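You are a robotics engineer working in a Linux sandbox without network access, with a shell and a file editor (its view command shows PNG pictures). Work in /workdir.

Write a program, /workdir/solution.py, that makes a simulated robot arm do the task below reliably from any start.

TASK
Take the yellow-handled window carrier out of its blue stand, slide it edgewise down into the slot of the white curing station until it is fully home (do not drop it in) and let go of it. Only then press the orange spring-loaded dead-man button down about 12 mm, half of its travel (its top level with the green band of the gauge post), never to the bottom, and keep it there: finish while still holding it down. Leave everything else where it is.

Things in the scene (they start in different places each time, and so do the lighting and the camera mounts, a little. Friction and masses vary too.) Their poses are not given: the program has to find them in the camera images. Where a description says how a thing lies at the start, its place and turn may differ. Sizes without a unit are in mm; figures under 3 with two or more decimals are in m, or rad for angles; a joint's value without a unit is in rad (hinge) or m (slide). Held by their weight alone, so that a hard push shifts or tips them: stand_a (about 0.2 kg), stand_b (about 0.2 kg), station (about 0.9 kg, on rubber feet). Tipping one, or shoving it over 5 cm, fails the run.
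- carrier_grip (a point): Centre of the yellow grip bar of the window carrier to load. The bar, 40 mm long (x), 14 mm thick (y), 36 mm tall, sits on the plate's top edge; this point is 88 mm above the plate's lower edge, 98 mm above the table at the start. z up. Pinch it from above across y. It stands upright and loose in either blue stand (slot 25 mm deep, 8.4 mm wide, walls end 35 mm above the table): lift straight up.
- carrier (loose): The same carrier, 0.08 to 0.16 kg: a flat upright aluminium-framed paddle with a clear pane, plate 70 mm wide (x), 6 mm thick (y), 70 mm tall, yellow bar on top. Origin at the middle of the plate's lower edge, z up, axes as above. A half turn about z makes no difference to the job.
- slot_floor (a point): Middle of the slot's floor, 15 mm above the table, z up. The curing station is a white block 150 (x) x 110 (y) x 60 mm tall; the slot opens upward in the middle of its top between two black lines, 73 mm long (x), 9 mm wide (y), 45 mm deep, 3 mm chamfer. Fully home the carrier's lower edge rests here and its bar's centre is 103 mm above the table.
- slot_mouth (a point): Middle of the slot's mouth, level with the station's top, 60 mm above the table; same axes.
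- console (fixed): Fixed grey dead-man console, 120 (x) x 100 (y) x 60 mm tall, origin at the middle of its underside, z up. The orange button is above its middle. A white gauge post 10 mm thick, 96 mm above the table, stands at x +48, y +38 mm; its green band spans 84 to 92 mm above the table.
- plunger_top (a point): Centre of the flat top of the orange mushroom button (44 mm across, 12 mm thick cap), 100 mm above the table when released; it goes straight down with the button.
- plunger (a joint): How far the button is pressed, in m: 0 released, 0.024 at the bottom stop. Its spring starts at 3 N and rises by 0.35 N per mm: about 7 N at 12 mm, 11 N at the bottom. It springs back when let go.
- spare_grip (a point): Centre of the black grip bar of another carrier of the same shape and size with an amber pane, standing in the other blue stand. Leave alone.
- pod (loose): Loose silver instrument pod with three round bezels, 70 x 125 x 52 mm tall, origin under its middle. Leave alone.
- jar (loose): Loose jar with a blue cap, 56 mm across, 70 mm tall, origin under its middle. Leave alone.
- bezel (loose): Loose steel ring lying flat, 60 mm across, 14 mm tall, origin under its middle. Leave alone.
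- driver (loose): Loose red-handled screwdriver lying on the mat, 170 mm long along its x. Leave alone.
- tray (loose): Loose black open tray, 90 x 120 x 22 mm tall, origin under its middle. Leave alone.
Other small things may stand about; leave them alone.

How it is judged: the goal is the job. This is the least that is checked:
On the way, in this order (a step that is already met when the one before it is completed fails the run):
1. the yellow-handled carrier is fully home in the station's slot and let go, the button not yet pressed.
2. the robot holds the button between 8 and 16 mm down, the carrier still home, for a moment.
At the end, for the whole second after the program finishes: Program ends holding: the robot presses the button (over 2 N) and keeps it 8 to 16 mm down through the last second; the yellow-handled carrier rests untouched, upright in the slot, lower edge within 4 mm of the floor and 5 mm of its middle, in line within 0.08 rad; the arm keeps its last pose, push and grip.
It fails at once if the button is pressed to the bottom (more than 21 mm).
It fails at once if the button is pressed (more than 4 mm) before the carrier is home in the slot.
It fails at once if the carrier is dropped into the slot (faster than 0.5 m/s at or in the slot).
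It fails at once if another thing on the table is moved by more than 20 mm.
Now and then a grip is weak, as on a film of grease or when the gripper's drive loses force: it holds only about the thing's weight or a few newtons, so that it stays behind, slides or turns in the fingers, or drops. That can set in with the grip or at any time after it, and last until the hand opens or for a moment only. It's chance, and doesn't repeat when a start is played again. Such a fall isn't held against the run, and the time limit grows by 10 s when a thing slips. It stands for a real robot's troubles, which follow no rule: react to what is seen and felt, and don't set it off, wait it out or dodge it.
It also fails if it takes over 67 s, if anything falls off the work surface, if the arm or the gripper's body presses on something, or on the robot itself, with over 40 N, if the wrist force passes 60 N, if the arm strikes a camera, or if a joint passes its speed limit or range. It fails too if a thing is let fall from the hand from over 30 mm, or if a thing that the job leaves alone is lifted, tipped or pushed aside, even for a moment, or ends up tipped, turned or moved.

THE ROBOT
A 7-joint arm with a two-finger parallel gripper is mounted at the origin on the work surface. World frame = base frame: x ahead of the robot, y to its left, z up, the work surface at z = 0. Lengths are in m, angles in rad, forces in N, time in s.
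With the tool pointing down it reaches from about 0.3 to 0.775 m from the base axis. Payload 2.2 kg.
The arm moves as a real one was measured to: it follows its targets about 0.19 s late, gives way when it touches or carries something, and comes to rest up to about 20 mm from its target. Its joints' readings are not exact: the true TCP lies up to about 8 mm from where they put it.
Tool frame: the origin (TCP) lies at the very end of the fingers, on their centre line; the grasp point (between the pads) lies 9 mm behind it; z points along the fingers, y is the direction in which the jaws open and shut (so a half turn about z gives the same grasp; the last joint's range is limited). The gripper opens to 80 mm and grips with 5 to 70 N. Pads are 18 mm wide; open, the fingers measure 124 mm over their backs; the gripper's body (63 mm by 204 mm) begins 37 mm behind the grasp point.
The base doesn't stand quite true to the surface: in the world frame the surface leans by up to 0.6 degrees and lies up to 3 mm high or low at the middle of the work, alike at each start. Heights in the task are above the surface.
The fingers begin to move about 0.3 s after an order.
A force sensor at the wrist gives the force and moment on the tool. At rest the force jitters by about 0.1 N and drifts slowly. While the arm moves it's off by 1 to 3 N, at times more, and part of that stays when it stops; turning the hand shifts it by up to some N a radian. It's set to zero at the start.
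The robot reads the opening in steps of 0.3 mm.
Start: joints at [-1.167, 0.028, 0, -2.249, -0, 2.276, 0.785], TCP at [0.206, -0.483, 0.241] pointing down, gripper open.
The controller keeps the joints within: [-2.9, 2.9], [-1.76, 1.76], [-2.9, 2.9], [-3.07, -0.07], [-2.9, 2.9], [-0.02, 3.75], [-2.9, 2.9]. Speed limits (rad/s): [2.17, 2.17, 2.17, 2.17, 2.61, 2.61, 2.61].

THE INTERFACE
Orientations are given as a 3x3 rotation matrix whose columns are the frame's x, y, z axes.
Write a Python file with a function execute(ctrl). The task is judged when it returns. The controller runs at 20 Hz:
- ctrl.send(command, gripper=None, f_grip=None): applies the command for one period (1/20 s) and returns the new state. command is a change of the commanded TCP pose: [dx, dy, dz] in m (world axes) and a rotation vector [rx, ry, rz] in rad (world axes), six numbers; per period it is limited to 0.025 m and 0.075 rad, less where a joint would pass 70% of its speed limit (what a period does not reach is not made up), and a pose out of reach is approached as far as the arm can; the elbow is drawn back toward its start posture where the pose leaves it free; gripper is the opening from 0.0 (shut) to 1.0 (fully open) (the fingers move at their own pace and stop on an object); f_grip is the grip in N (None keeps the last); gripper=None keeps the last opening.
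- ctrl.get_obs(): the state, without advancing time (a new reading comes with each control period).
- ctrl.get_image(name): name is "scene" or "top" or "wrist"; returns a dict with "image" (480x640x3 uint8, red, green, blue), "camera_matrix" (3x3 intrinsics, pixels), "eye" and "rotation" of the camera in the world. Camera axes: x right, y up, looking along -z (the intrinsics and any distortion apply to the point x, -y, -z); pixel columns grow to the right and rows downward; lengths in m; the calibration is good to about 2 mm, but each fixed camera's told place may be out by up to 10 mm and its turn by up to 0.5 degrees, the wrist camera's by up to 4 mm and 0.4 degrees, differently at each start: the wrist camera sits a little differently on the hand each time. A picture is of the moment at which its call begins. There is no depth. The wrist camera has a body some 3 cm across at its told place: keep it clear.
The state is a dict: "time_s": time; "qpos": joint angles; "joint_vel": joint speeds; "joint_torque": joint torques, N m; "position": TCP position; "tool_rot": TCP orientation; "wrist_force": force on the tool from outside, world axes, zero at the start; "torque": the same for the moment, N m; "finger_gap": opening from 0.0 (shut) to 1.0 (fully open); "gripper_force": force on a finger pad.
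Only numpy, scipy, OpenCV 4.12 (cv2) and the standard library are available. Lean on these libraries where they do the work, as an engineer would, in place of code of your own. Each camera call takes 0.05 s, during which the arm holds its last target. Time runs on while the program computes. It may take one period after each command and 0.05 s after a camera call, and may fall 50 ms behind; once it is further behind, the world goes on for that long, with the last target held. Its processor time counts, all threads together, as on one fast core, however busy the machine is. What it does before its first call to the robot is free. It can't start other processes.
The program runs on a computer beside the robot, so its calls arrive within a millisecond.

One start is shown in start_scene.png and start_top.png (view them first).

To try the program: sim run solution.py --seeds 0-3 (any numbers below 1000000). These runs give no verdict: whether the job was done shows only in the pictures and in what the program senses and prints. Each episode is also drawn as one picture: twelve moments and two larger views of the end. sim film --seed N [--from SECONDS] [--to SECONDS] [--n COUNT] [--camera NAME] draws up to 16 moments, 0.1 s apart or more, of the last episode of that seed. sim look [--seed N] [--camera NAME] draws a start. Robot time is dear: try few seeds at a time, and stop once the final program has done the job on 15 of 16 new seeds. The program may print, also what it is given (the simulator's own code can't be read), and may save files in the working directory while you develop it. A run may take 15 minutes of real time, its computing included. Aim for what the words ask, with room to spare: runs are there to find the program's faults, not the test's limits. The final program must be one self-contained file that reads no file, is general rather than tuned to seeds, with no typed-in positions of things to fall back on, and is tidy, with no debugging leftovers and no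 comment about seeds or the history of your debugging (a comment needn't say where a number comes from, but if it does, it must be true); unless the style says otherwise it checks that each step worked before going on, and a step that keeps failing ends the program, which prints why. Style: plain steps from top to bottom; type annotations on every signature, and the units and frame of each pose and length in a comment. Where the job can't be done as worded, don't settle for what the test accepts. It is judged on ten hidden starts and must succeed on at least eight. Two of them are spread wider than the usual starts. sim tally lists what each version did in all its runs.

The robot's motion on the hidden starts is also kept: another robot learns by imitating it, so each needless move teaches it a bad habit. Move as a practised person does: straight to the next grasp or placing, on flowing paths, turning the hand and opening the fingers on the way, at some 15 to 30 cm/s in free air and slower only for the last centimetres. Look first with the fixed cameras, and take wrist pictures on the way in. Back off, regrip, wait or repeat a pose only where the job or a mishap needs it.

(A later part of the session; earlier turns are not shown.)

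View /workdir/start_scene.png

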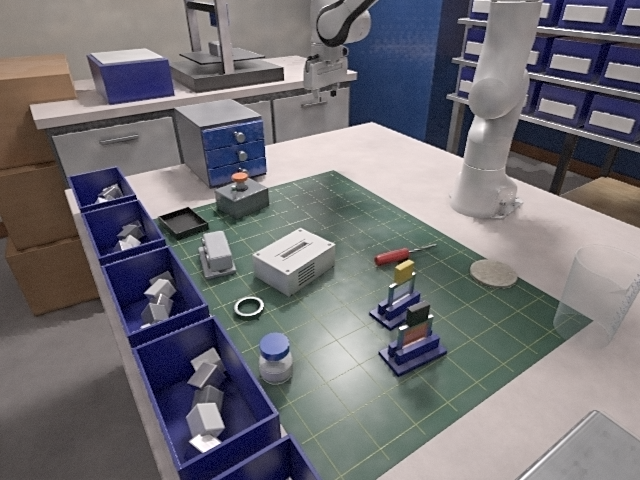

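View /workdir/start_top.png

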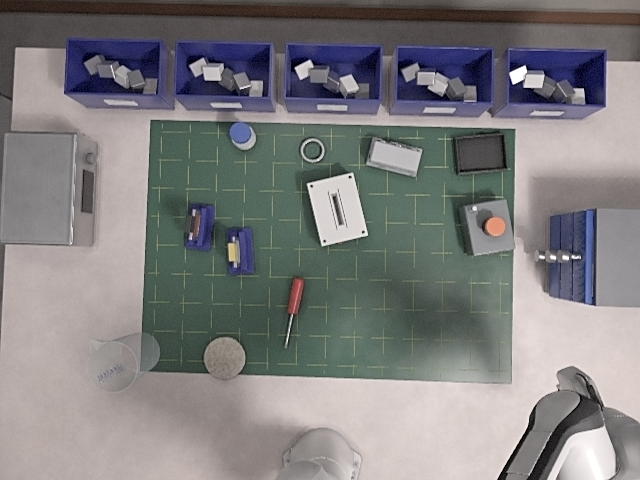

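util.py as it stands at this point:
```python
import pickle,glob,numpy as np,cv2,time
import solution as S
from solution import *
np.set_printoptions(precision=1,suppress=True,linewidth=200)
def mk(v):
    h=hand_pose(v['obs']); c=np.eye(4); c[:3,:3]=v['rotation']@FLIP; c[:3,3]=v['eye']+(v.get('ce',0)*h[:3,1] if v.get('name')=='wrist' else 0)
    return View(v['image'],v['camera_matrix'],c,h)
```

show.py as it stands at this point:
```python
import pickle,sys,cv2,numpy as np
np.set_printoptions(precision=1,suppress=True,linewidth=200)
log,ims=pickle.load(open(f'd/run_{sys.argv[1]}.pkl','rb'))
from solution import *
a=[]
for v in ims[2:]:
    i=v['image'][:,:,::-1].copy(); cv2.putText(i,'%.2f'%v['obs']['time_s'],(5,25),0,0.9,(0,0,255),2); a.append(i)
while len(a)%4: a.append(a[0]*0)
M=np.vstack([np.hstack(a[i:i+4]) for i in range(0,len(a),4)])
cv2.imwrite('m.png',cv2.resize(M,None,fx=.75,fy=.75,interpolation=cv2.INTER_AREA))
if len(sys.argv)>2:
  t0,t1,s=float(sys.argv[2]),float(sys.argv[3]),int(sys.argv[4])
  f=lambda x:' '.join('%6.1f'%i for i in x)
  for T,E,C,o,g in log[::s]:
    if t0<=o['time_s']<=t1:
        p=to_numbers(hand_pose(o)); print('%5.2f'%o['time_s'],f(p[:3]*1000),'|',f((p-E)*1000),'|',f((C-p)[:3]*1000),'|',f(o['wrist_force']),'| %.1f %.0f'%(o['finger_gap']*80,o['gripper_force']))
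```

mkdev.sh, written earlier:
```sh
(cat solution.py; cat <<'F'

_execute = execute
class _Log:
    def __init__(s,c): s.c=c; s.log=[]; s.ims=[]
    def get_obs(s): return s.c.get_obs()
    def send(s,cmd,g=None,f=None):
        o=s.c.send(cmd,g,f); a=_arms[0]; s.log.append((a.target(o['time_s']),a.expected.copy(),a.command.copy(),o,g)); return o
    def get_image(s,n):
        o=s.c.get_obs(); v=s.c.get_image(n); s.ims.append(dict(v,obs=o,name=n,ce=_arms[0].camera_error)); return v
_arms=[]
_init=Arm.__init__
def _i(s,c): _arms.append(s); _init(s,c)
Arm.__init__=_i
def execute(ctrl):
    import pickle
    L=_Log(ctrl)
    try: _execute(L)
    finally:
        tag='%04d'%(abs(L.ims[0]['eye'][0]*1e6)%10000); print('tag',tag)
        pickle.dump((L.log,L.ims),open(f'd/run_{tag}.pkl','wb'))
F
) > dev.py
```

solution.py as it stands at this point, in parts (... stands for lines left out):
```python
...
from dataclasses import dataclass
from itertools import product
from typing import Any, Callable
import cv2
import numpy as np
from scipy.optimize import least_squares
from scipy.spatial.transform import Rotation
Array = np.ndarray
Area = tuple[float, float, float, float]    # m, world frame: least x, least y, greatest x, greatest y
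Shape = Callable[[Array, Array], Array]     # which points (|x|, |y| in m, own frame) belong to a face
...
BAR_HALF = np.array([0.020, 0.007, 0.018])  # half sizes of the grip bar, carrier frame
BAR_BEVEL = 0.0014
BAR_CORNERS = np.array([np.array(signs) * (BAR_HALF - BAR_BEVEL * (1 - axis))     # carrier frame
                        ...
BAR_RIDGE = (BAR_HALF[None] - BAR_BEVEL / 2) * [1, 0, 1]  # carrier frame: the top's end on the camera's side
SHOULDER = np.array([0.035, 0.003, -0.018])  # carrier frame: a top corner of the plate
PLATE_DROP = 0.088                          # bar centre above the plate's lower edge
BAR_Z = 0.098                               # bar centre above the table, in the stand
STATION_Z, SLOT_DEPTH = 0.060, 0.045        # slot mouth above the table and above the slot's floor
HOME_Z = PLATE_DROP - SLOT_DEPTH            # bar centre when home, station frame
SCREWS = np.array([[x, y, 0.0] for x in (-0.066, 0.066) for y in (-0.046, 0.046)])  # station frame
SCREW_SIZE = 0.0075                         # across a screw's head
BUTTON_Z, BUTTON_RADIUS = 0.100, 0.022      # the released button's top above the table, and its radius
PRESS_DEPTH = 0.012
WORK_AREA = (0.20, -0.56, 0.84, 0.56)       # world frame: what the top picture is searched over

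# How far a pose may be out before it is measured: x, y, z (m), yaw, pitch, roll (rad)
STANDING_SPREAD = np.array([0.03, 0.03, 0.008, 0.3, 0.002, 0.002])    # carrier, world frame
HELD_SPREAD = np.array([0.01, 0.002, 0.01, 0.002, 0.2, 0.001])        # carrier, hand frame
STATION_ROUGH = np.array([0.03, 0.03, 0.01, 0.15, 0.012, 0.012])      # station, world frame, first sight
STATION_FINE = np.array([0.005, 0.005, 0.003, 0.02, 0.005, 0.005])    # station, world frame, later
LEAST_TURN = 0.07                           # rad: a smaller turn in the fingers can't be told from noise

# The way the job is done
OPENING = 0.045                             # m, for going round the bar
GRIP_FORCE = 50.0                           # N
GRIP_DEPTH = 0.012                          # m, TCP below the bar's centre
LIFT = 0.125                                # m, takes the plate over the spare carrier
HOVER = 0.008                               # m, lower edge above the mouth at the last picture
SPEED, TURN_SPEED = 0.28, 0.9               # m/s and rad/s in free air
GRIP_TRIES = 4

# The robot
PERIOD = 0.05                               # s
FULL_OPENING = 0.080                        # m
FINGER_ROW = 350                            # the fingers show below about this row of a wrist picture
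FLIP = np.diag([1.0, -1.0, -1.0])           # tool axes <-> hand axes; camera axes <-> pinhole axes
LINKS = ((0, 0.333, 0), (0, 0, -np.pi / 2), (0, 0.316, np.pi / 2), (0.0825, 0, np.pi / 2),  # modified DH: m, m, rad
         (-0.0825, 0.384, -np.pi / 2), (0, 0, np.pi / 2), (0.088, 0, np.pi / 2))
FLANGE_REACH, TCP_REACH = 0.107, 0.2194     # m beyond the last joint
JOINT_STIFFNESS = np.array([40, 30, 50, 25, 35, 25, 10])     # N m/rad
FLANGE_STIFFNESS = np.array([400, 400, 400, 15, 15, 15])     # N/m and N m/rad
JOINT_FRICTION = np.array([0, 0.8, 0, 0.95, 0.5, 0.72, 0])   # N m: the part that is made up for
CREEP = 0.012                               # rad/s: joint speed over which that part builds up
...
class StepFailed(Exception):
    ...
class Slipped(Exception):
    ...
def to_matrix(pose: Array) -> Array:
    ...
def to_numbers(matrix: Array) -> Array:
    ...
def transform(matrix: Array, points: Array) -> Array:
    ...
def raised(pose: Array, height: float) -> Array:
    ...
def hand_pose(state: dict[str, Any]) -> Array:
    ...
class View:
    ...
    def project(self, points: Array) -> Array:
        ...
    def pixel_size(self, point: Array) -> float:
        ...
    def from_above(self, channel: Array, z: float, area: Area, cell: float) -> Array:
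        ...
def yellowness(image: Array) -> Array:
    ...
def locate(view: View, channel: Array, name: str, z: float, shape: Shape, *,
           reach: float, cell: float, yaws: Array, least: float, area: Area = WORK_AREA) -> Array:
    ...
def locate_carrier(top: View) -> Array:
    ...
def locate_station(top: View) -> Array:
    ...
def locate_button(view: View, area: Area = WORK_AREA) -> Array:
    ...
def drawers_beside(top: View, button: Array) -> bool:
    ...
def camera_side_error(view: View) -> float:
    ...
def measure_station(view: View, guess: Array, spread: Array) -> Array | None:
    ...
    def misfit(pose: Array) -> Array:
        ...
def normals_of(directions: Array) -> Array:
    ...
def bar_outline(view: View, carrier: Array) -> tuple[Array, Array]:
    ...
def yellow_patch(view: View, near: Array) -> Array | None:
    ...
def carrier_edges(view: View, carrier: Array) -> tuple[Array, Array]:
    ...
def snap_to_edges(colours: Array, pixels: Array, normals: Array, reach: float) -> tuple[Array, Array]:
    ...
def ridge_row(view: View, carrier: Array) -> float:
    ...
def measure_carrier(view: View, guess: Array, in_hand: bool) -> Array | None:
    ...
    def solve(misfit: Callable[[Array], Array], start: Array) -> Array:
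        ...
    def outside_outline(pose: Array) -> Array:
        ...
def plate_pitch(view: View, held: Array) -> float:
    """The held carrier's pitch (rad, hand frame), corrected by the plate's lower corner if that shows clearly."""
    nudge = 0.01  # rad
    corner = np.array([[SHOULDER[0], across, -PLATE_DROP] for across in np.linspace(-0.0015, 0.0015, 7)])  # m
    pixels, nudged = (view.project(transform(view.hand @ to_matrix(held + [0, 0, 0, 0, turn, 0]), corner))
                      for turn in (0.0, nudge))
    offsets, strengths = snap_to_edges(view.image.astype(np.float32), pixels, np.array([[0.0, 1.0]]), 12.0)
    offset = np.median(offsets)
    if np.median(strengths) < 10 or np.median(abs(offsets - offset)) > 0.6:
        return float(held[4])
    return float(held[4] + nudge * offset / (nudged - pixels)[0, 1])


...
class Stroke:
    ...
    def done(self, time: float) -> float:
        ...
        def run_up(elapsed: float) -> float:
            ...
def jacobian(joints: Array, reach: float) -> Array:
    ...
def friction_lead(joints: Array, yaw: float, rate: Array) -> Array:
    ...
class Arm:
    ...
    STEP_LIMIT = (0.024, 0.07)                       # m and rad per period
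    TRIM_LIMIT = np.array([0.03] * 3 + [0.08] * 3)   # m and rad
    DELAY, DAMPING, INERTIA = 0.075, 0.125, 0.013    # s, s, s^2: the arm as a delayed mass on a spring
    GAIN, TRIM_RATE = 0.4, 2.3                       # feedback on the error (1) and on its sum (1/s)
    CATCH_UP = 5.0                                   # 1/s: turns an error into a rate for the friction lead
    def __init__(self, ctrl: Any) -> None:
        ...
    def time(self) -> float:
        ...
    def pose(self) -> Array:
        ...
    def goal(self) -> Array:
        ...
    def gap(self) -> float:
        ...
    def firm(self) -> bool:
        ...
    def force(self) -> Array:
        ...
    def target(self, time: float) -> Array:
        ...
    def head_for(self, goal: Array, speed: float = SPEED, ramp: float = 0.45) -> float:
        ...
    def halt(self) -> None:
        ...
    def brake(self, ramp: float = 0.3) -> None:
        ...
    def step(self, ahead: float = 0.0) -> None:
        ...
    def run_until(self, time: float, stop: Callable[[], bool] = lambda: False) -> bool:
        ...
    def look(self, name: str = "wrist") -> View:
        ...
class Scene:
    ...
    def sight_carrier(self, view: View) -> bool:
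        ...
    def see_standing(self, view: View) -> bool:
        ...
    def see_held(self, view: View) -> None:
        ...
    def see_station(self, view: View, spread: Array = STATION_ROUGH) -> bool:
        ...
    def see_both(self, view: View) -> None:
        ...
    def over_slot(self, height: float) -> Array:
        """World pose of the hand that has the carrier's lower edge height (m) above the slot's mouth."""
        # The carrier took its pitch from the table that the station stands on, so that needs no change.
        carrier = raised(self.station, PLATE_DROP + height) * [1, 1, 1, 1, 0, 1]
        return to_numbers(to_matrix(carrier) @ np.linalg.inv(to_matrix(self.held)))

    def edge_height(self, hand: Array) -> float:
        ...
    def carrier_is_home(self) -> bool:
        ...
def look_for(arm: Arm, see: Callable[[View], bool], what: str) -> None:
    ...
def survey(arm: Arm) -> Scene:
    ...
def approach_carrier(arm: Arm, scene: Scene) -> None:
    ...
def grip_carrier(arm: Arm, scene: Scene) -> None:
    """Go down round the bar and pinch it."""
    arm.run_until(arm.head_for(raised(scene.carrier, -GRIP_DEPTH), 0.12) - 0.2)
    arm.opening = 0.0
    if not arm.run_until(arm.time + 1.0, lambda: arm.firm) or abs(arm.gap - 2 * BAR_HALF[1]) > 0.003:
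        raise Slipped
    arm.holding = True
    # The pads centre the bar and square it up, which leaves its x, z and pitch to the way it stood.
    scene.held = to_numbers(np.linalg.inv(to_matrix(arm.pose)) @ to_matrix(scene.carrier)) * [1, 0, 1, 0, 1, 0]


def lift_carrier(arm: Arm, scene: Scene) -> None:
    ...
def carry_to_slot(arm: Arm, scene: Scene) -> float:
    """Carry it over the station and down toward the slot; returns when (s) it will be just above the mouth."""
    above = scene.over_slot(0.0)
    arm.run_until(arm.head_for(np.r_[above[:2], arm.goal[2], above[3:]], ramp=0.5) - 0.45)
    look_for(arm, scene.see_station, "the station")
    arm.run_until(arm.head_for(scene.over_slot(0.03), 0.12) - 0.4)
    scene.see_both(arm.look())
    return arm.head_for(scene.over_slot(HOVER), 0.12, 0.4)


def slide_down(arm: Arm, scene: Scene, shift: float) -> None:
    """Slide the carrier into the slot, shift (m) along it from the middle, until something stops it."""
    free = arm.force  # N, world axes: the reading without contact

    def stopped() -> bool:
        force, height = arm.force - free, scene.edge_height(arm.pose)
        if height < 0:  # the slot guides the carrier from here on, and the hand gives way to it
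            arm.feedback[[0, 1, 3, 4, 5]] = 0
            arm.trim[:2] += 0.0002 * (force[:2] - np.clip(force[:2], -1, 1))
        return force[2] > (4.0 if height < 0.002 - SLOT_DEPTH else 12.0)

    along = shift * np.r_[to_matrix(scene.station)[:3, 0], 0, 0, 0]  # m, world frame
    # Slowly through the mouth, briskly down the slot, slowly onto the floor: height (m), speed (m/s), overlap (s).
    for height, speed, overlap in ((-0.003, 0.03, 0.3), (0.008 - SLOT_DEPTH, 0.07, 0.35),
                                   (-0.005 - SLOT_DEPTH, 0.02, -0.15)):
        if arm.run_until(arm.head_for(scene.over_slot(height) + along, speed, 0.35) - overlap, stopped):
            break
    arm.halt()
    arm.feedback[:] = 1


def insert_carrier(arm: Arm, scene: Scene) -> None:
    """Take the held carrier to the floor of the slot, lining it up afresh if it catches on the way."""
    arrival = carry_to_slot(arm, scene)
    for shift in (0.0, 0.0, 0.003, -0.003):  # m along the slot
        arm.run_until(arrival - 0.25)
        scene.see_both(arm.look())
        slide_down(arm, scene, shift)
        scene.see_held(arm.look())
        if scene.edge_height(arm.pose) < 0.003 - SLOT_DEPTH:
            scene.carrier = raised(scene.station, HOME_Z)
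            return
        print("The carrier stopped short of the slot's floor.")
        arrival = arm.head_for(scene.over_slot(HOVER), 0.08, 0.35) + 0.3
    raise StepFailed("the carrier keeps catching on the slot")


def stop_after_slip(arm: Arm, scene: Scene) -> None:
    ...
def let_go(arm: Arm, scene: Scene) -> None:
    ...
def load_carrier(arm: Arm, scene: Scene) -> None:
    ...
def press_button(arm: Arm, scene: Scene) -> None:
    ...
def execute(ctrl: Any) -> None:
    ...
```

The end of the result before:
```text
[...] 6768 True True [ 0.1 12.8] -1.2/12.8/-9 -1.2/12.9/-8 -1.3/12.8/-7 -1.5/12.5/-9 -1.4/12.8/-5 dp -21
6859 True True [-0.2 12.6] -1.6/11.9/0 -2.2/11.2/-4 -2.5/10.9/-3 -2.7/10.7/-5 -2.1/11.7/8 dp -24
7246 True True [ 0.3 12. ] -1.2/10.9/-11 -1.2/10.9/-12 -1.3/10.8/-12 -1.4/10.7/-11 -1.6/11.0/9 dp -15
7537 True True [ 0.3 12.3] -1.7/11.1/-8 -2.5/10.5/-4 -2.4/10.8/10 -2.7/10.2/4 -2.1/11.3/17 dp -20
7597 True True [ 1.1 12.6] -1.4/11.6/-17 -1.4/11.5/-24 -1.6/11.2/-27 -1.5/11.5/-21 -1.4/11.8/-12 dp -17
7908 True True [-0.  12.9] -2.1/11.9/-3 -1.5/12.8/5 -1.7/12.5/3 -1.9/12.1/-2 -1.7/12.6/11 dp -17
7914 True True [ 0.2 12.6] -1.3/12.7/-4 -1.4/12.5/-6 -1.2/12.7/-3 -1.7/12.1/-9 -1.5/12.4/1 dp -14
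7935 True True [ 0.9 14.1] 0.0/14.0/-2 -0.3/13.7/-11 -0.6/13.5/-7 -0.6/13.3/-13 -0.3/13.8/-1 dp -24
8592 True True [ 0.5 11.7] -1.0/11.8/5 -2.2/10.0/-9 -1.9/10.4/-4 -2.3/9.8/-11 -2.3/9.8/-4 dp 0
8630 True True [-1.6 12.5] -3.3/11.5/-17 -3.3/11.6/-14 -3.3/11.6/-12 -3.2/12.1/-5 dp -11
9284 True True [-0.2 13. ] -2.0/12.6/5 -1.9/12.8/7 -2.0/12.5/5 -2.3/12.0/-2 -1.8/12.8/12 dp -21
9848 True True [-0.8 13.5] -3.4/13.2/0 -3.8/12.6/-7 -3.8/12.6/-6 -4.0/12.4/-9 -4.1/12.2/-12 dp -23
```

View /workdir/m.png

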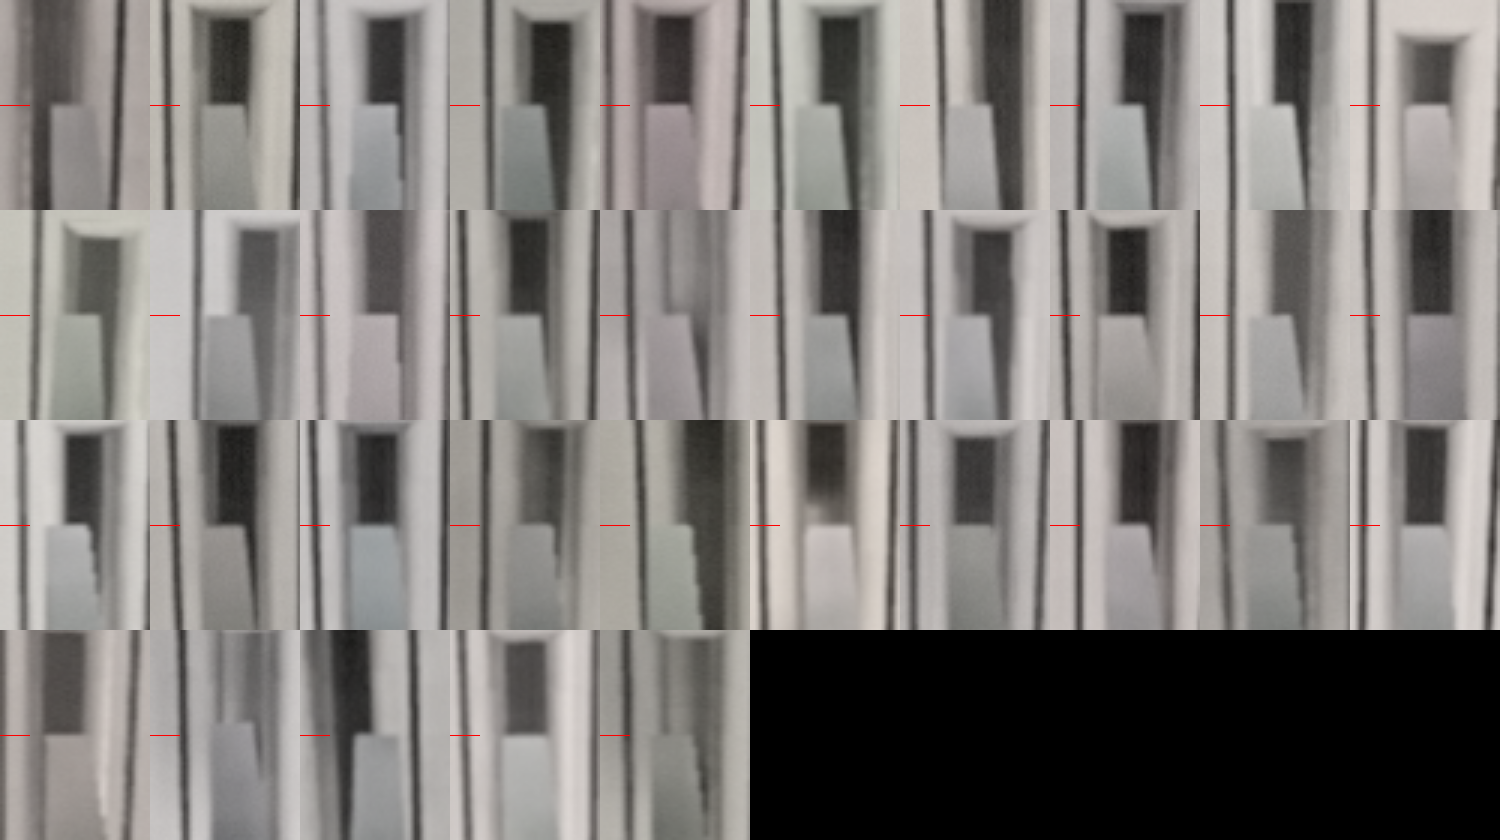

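```bash
cd /workdir; python3 - <<'E'
from util import *
v=mk(pickle.load(open('d/run_5703.pkl','rb'))[1][3]); t=yellowness(v.image); print(cv2.blur(t,(15,15)).max())
b=yellow_patch(v,np.array([.604,.3076,.1])); c=int(b[:,0].mean())
print(t[250:376:6,c-24:c+25:4].astype(int)); print(v.image[250:376:6,c].T)
E
```

```text
63.093334
[[ 0  0 24 46 41 36 34 36 40 41 12  0  0]
 [ 0  0 23 46 44 37 36 39 45 46 28  0  0]
 [ 0  0 29 46 44 39 38 40 47 48 42  0  0]
 [ 0  0 29 47 49 45 45 46 47 48 49  8  0]
 [ 0  0 42 63 63 64 65 66 65 66 65 36  0]
 [ 0  0 55 68 64 62 60 59 58 59 63 52  0]
 [ 0  0 54 65 59 56 54 51 51 52 58 48  0]
 [ 0  0 54 62 55 52 50 48 47 47 57 42  0]
 [ 0  0 55 62 53 49 46 45 43 45 56 39  0]
 [ 0  0 54 60 49 45 42 40 40 42 55 40  0]
 [ 0  0 55 57 46 41 37 36 36 40 55 43  2]
 [ 0 11 59 56 43 38 35 33 34 37 55 44  4]
 [ 4 12 60 54 42 37 34 31 32 36 54 40  1]
 [10 17 60 52 40 35 32 31 32 37 55 38  0]
 [ 0 27 64 51 38 35 31 31 32 38 56 36  0]
 [ 0 13 62 52 39 34 32 32 34 40 58 36  0]
 [ 0  7 62 53 40 36 33 34 36 42 61 35  0]
 [ 0  7 63 54 41 37 36 37 39 45 64 41  8]
 [ 0  3 62 55 42 40 39 39 42 49 64 32  0]
 [ 0  0 55 56 47 45 45 45 46 52 58 17  0]
 [ 2  0  1  9  9 11 21 23  7  5  0  0  0]]
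[[117 115 121 110 162 202 203 214 219 226 230 238 242 247 251 253 251 250 248 247 166]
 [109 107 112 102 148 187 189 200 205 212 216 225 230 235 238 241 238 237 234 234 168]
 [ 75  71  74  57  83 127 135 150 159 170 179 190 196 203 207 209 205 201 195 189 141]]
```

```bash
cd /workdir; python3 - <<'E'
s=open('solution.py').read()
def rep(a,b):
    global s
    assert s.count(a)==1,a
    s=s.replace(a,b)
rep("np.median(strengths) < 10","np.median(strengths) < 8")
rep('''        # The carrier took its pitch from the table that the station stands on, so that needs no change.
        carrier = raised(self.station, PLATE_DROP + height) * [1, 1, 1, 1, 0, 1]
''','''        carrier = raised(self.station, PLATE_DROP + height)
''')
rep('''LEAST_TURN = 0.07 ''','''PITCH_BIAS = -0.019                         # rad: how a held plate's lower corner shows against its bar
LEAST_TURN = 0.07 ''')
rep('''to_matrix(scene.carrier)) * [1, 0, 1, 0, 1, 0]
''','''to_matrix(scene.carrier)) * [1, 0, 1, 0, 1, 0]
    scene.held[4] += PITCH_BIAS
''')
rep('''    scene.see_both(arm.look())
    return''','''    view = arm.look()
    scene.see_both(view)
    scene.held[4] = plate_pitch(view, scene.held)  # from here the lower corner stands out against the slot
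    return''')
rep('''        slide_down(arm, scene, shift)
''','''        aim = scene.over_slot(HOVER)
        if np.linalg.norm(aim[:2] - arm.pose[:2]) > 0.005:  # too far out to make up on the way down
            arm.run_until(arm.head_for(aim, 0.08, 0.3))
        slide_down(arm, scene, shift)
''')
rep("< 0.003 - SLOT_DEPTH","< 0.005 - SLOT_DEPTH")
rep("(-0.005 - SLOT_DEPTH, 0.02","(-0.006 - SLOT_DEPTH, 0.02")
rep("GRIP_DEPTH = 0.012","GRIP_DEPTH = 0.011")
open('solution.py','w').write(s)
E
sh mkdev.sh; sim run dev.py --seeds 31,33,35-40 2>&1 | grep -v -e drawn -e printed
```

```text
seed 31: ran (17.6 s)
  peaks (forces smoothed over 0.04 s; joint_speed as a share of its limit): {'wrist_N': 7.54, 'joint_speed': 0.45}
    11.60 mouth [0.7 0.2] maxF [0.6 0.6 1.3] [-1.2  0.9  5. ] h -47.1
       rel [-0.  -0.1 41.8] False
    The carrier is home and the button is held 12.1 mm down with 7.2 N.
    tag 8592
seed 33: ran (17.65 s, 0.05 s of it while the program computed)
  peaks (forces smoothed over 0.04 s; joint_speed as a share of its limit): {'wrist_N': 7.8, 'joint_speed': 0.39}
    10.95 mouth [ 0.2 -1.2] maxF [0.9 1.3 0.7] [-0.9  1.   4.3] h -47.1
       rel [-0.5 -0.7 41.8] False
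    The carrier is home and the button is held 12.2 mm down with 7.6 N.
    tag 5703
seed 35: ran (16.35 s, 0.05 s of it while the program computed)
  peaks (forces smoothed over 0.04 s; joint_speed as a share of its limit): {'wrist_N': 8.13, 'joint_speed': 0.26}
    10.60 mouth [0.7 0. ] maxF [0.7 0.4 1. ] [-3.1  0.5  8.7] h -47.6
    10.65 carrier True [  0.4  -0.1   0.7   1.1 -64.8   0.2] 50
       rel [ 0.8 -0.5 42. ] False
    The carrier is home and the button is held 12.2 mm down with 7.1 N.
    tag 1766
seed 36: ran (17.96 s, 0.06 s of it while the program computed)
  peaks (forces smoothed over 0.04 s; joint_speed as a share of its limit): {'wrist_N': 15.7, 'joint_speed': 0.5}
    8.76 mouth [ 0.3 -1.6] maxF [ 1.2  0.6 10.5] [-1.5  0.6 13.6] h -1.4
    The carrier stopped short of the slot's floor.
    11.76 mouth [-0.5  0. ] maxF [0.5 0.5 3.9] [-0.5  0.2  4.5] h -46.1
       rel [ 0.6 -0.4 42.3] False
    The carrier is home and the button is held 12.3 mm down with 7.3 N.
    tag 4517
seed 37: ran (16.6 s, 0.05 s of it while the program computed)
  peaks (forces smoothed over 0.04 s; joint_speed as a share of its limit): {'wrist_N': 7.97, 'joint_speed': 0.49}
    10.60 mouth [ 0.5 -0.4] maxF [0.7 0.5 0.9] [-3.8  1.8 11.9] h -46.4
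       rel [ 1.  -0.7 42.3] False
    The carrier is home and the button is held 12.3 mm down with 7.1 N.
    tag 6681
seed 38: ran (15.85 s)
  peaks (forces smoothed over 0.04 s; joint_speed as a share of its limit): {'wrist_N': 7.8, 'joint_speed': 0.25}
    9.90 mouth [-0.  -0.1] maxF [1.  0.6 3.8] [-1.   0.4  4. ] h -45.7
       rel [ 0.7 -1.5 42.1] False
    The carrier is home and the button is held 12.2 mm down with 6.9 N.
    tag 4954
seed 39: ran (18.15 s, 0.05 s of it while the program computed)
  peaks (forces smoothed over 0.04 s; joint_speed as a share of its limit): {'wrist_N': 7.37, 'joint_speed': 0.37}
    10.10 carrier True [ -0.4   0.   -0.9  -1.7 -42.   -0.7] 50
    12.10 mouth [0.4 0.1] maxF [0.7 0.8 4. ] [-0.7  0.7  4.3] h -46.0
       rel [ 0.7  0.1 42.7] False
    The carrier is home and the button is held 12.4 mm down with 6.8 N.
    tag 0878
seed 40: ran (17.15 s)
  peaks (forces smoothed over 0.04 s; joint_speed as a share of its limit): {'wrist_N': 7.64, 'joint_speed': 0.37}
    3.50 carrier False None 0
    10.95 mouth [ 0.5 -0.7] maxF [0.9 0.7 0.7] [-2.5  0.2 11.9] h -45.5
       rel [ 1.7 -0.4 46.3] False
    The carrier is home and the button is held 12.3 mm down with 7.1 N.
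    tag 9263
8 run
```

```bash
cd /workdir; python3 show.py 4517 6.6 9 1; python3 - <<'E'
from util import *
log,ims=pickle.load(open('d/run_4517.pkl','rb')); top=mk(ims[0]); st=locate_station(top); sp=STATION_ROUGH
for im in ims[5:10]:
    p=measure_station(mk(im),st,sp); print(im['obs']['time_s'],None if p is None else p*1000); sp=STATION_FINE; st=st if p is None else p
print([(round(l[3]['time_s'],2),round(l[3]['joint_vel'][0]*1000)) for l in log if 6.6<l[3]['time_s']<9])
a=cv2.imread('m.png'); i2=pickle.load(open('d/run_9263.pkl','rb'))[1]
cv2.imwrite('m.png',np.vstack([a[360:720],np.hstack([i2[k]['image'][:,:,::-1] for k in (2,3,-2)])]))
E
```

View /workdir/m.png

```text
 6.61  522.9  -64.0  217.1 |    3.3   -2.3    1.7  -18.2    2.6    4.2 |  -28.7  -12.7    5.1 |    0.1   -0.1   -0.8 | 13.5 50
 6.66  515.3  -70.8  217.8 |    2.1   -0.6    2.4  -26.5    0.7    3.3 |  -22.3   -8.0    2.0 |    0.3   -0.3   -0.8 | 13.5 50
 6.71  509.0  -75.6  218.3 |    1.1    1.4    2.9  -32.3   -0.9    2.8 |  -16.4   -4.7   -1.8 |   -0.8   -0.1   -0.7 | 13.5 50
 6.76  504.1  -78.7  218.3 |    0.2    3.6    3.0  -35.1   -2.4    2.4 |   -9.4   -3.4   -8.4 |   -0.3    0.4   -0.1 | 13.5 50
 6.81  500.5  -80.4  217.5 |   -0.6    5.5    2.9  -35.1   -4.1    1.9 |   -4.9   -3.7  -13.3 |   -0.1    0.5   -0.5 | 13.5 50
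 6.86  498.2  -81.2  215.7 |   -1.2    6.9    2.4  -31.8   -5.5    1.5 |   -2.8   -5.8  -16.7 |   -0.2    0.7   -0.4 | 13.5 50
 6.91  496.9  -81.5  212.9 |   -1.8    7.7    1.6  -25.6   -6.6    1.3 |   -1.9   -8.7  -18.8 |    0.4    0.7   -0.5 | 13.5 50
 6.96  495.8  -81.8  209.4 |   -2.8    7.7    1.0  -16.8   -7.2    1.3 |    0.9  -10.2  -19.6 |    0.4    1.7   -0.7 | 13.5 50
 7.01  494.9  -82.6  205.3 |   -3.7    7.1    0.6   -7.4   -7.2    1.6 |    5.3  -10.9  -18.9 |   -0.2    1.9   -1.5 | 13.5 50
 7.06  494.4  -83.9  200.8 |   -4.2    5.9    0.5   -0.2   -6.6    2.1 |    7.9  -10.5  -17.6 |   -0.4    1.4   -1.4 | 13.5 50
 7.11  494.6  -85.6  196.4 |   -4.1    4.4    0.8    4.2   -5.2    2.4 |    9.0   -9.2  -15.9 |    0.5    0.9   -0.8 | 13.5 50
 7.16  495.0  -87.3  191.8 |   -3.8    2.9    1.2    7.3   -4.3    2.6 |    9.3   -7.6  -14.6 |    0.4    0.9   -1.2 | 13.5 50
 7.26  495.6  -89.7  182.8 |   -3.2    0.8    1.4   13.6   -2.2    3.7 |    8.8   -4.4   -8.0 |    0.4    0.6   -1.6 | 13.5 50
 7.31  495.9  -90.4  179.0 |   -3.0    0.3    1.2   16.7   -0.8    4.5 |    8.7   -3.5   -6.2 |    0.3    0.5   -2.0 | 13.5 50
 7.36  496.3  -90.6  175.9 |   -2.6    0.1    1.0   19.6    0.1    5.1 |    8.4   -3.0   -5.4 |    0.8    0.8   -1.6 | 13.5 50
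 7.41  496.8  -90.7  173.4 |   -2.2    0.1    0.7   22.0    0.3    5.4 |    7.2   -2.8   -5.6 |    0.8    0.9   -1.5 | 13.5 50
 7.46  497.3  -90.8  171.4 |   -1.7    0.1    0.4   23.4   -0.2    5.3 |    4.4   -2.3   -7.4 |    0.8    0.8   -1.8 | 13.5 50
 7.51  497.7  -90.8  169.6 |   -1.2    0.1    0.2   24.0   -1.0    5.1 |    1.7   -1.9   -9.8 |    1.1    1.0   -1.5 | 13.5 50
 7.56  498.3  -90.9  167.8 |   -0.5   -0.0    0.0   23.6   -2.0    4.8 |   -0.0   -1.6  -11.2 |    0.7    0.8   -1.1 | 13.5 50
 7.61  498.8  -91.1  165.8 |    0.1   -0.2    0.0   21.7   -3.0    4.0 |   -1.3   -1.3  -11.8 |    0.9    1.1   -1.1 | 13.5 50
 7.66  498.9  -91.2  163.3 |    0.3   -0.3   -0.0   19.1   -3.7    3.2 |   -1.9   -1.1  -11.3 |    0.8    1.1   -1.0 | 13.5 50
 7.71  498.6  -91.2  160.4 |    0.1   -0.3   -0.1   16.4   -3.6    2.6 |   -1.9   -1.0   -9.7 |    0.9    1.1   -1.0 | 13.5 50
 7.76  498.0  -91.2  157.4 |   -0.3   -0.3   -0.3   13.9   -2.7    2.3 |   -1.3   -0.9   -7.6 |    0.6    0.9   -1.2 | 13.5 50
 7.81  497.3  -91.1  154.5 |   -0.9   -0.3   -0.3   11.7   -1.3    2.5 |   -0.0   -1.0   -5.1 |    0.5    1.3   -1.3 | 13.5 50
 7.86  496.7  -91.0  152.1 |   -1.4   -0.2   -0.3    9.9    0.1    2.9 |    3.2   -1.5   -2.5 |    0.1    1.2   -1.7 | 13.5 50
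 7.96  496.4  -91.0  149.1 |   -1.5   -0.2    0.1    7.5    2.0    3.7 |    5.9   -1.8    0.7 |    0.7    1.0   -1.9 | 13.5 50
 8.01  496.5  -91.0  148.4 |   -1.4   -0.2    0.4    6.8    2.1    3.9 |    6.5   -1.7    0.1 |    0.4    1.1   -1.5 | 13.5 50
 8.06  496.6  -91.0  148.1 |   -1.2   -0.2    0.5    6.4    1.8    3.8 |    6.1   -1.5   -1.7 |    0.7    1.1   -1.5 | 13.5 50
 8.11  496.8  -91.0  147.9 |   -1.0   -0.3    0.6    6.1    0.8    3.4 |    5.0   -1.1   -3.4 |    0.6    1.0   -1.3 | 13.5 50
 8.16  497.2  -91.1  147.7 |   -0.6   -0.4    0.7    5.8   -0.4    2.6 |    3.7   -0.6   -5.0 |    0.8    1.0   -1.1 | 13.5 50
 8.21  497.5  -91.2  147.2 |   -0.3   -0.5    0.7    5.3   -1.4    1.7 |    2.4   -0.1   -6.2 |    0.6    1.0   -1.1 | 13.5 50
 8.26  497.8  -91.3  146.4 |   -0.0   -0.7    0.8    4.7   -2.1    1.0 |    1.3    0.3   -6.9 |    0.7    1.4   -1.1 | 13.5 50
 8.31  497.9  -91.3  145.2 |    0.2   -0.9    0.8    4.0   -2.2    0.5 |    0.6    0.8   -6.7 |    1.1    0.9   -1.1 | 13.5 50
 8.36  498.0  -91.4  143.7 |    0.3   -1.1    0.7    3.3   -1.8    0.4 |    0.2    1.1   -5.8 |    0.9    0.7   -0.9 | 13.5 50
 8.41  497.9  -91.3  142.1 |    0.3   -1.2    0.6    2.6   -1.3    0.5 |   -0.0    1.4   -5.0 |    1.3    0.4   -1.2 | 13.5 50
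 8.46  497.7  -91.3  140.5 |    0.2   -1.3    0.4    2.0   -0.6    0.9 |   -0.0    1.6   -5.6 |    1.0    0.9   -1.9 | 13.5 50
 8.51  497.5  -91.2  139.1 |   -0.0   -1.4    0.1    1.5    0.0    1.3 |    0.1    1.7   -7.0 |    0.2    1.0    1.0 | 13.5 50
 8.56  498.0  -91.3  138.9 |    0.5   -1.6    1.0    1.0   -1.9    0.4 |    0.2    1.4  -10.0 |    0.4    1.1    2.5 | 13.5 50
 8.61  498.5  -91.3  138.9 |    1.0   -1.6    2.3    0.7   -4.1   -0.6 |   -0.3    1.4  -14.3 |    0.0    1.2    3.7 | 13.5 50
 8.66  498.9  -91.3  138.8 |    1.4   -1.7    3.9    0.7   -6.4   -1.6 |   -0.9    1.5  -18.9 |   -0.5    1.6    5.7 | 13.5 50
 8.71  499.4  -91.4  138.8 |    1.9   -1.8    6.0    0.8   -9.2   -2.8 |   -1.7    1.5  -23.1 |   -1.0    1.6    8.6 | 13.5 50
 8.76  500.1  -91.5  138.7 |    2.5   -1.8    8.8    0.7  -12.4   -4.1 |   -2.5    1.6  -27.1 |   -1.3    1.6   11.7 | 13.5 50
 8.86  501.2  -91.6  138.6 |    1.1   -0.1   -0.1   -0.1   -6.2   -3.0 |   -2.7    0.7   -3.0 |   -2.0    1.6   15.9 | 13.5 50
 8.91  501.5  -91.6  138.7 |    1.4   -0.2   -0.0    0.0   -7.7   -3.9 |   -3.6    1.0    4.8 |   -1.4    1.4   14.4 | 13.5 50
 8.96  501.6  -91.7  139.1 |    1.6   -0.2    0.4   -0.0   -8.4   -4.2 |   -4.3    1.4    6.7 |   -0.4    1.0    4.0 | 13.5 50
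6.5083 [497.6 -91.3  63.6 248.4  -0.3  -0.2]
7.1583 [497.1 -91.3  62.5 253.8  -6.7  -5.1]
7.8583 [496.6 -90.1  63.1 255.   -6.8  -5.1]
8.7583 [496.2 -89.6  62.8 255.8  -6.8  -5.1]
9.6083 [496.4 -89.9  63.  255.1  -6.8  -5.1]
[(6.61, -163), (6.66, -125), (6.71, -85), (6.76, -48), (6.81, -18), (6.86, 2), (6.91, 0), (6.96, -1), (7.01, -1), (7.06, -10), (7.11, -15), (7.16, -16), (7.26, -5), (7.31, -1), (7.36, 0), (7.41, 0), (7.46, 0), (7.51, -2), (7.56, 0), (7.61, 0), (7.66, -1), (7.71, 0), (7.76, 0), (7.81, 0), (7.86, -1), (7.96, -1), (8.01, 1), (8.06, 0), (8.11, -1), (8.16, 1), (8.21, 0), (8.26, 0), (8.31, 0), (8.36, 1), (8.41, 0), (8.46, 0), (8.51, 0), (8.56, 3), (8.61, 2), (8.66, 1), (8.71, 1), (8.76, 0), (8.86, 2), (8.91, 1), (8.96, 0)]
```

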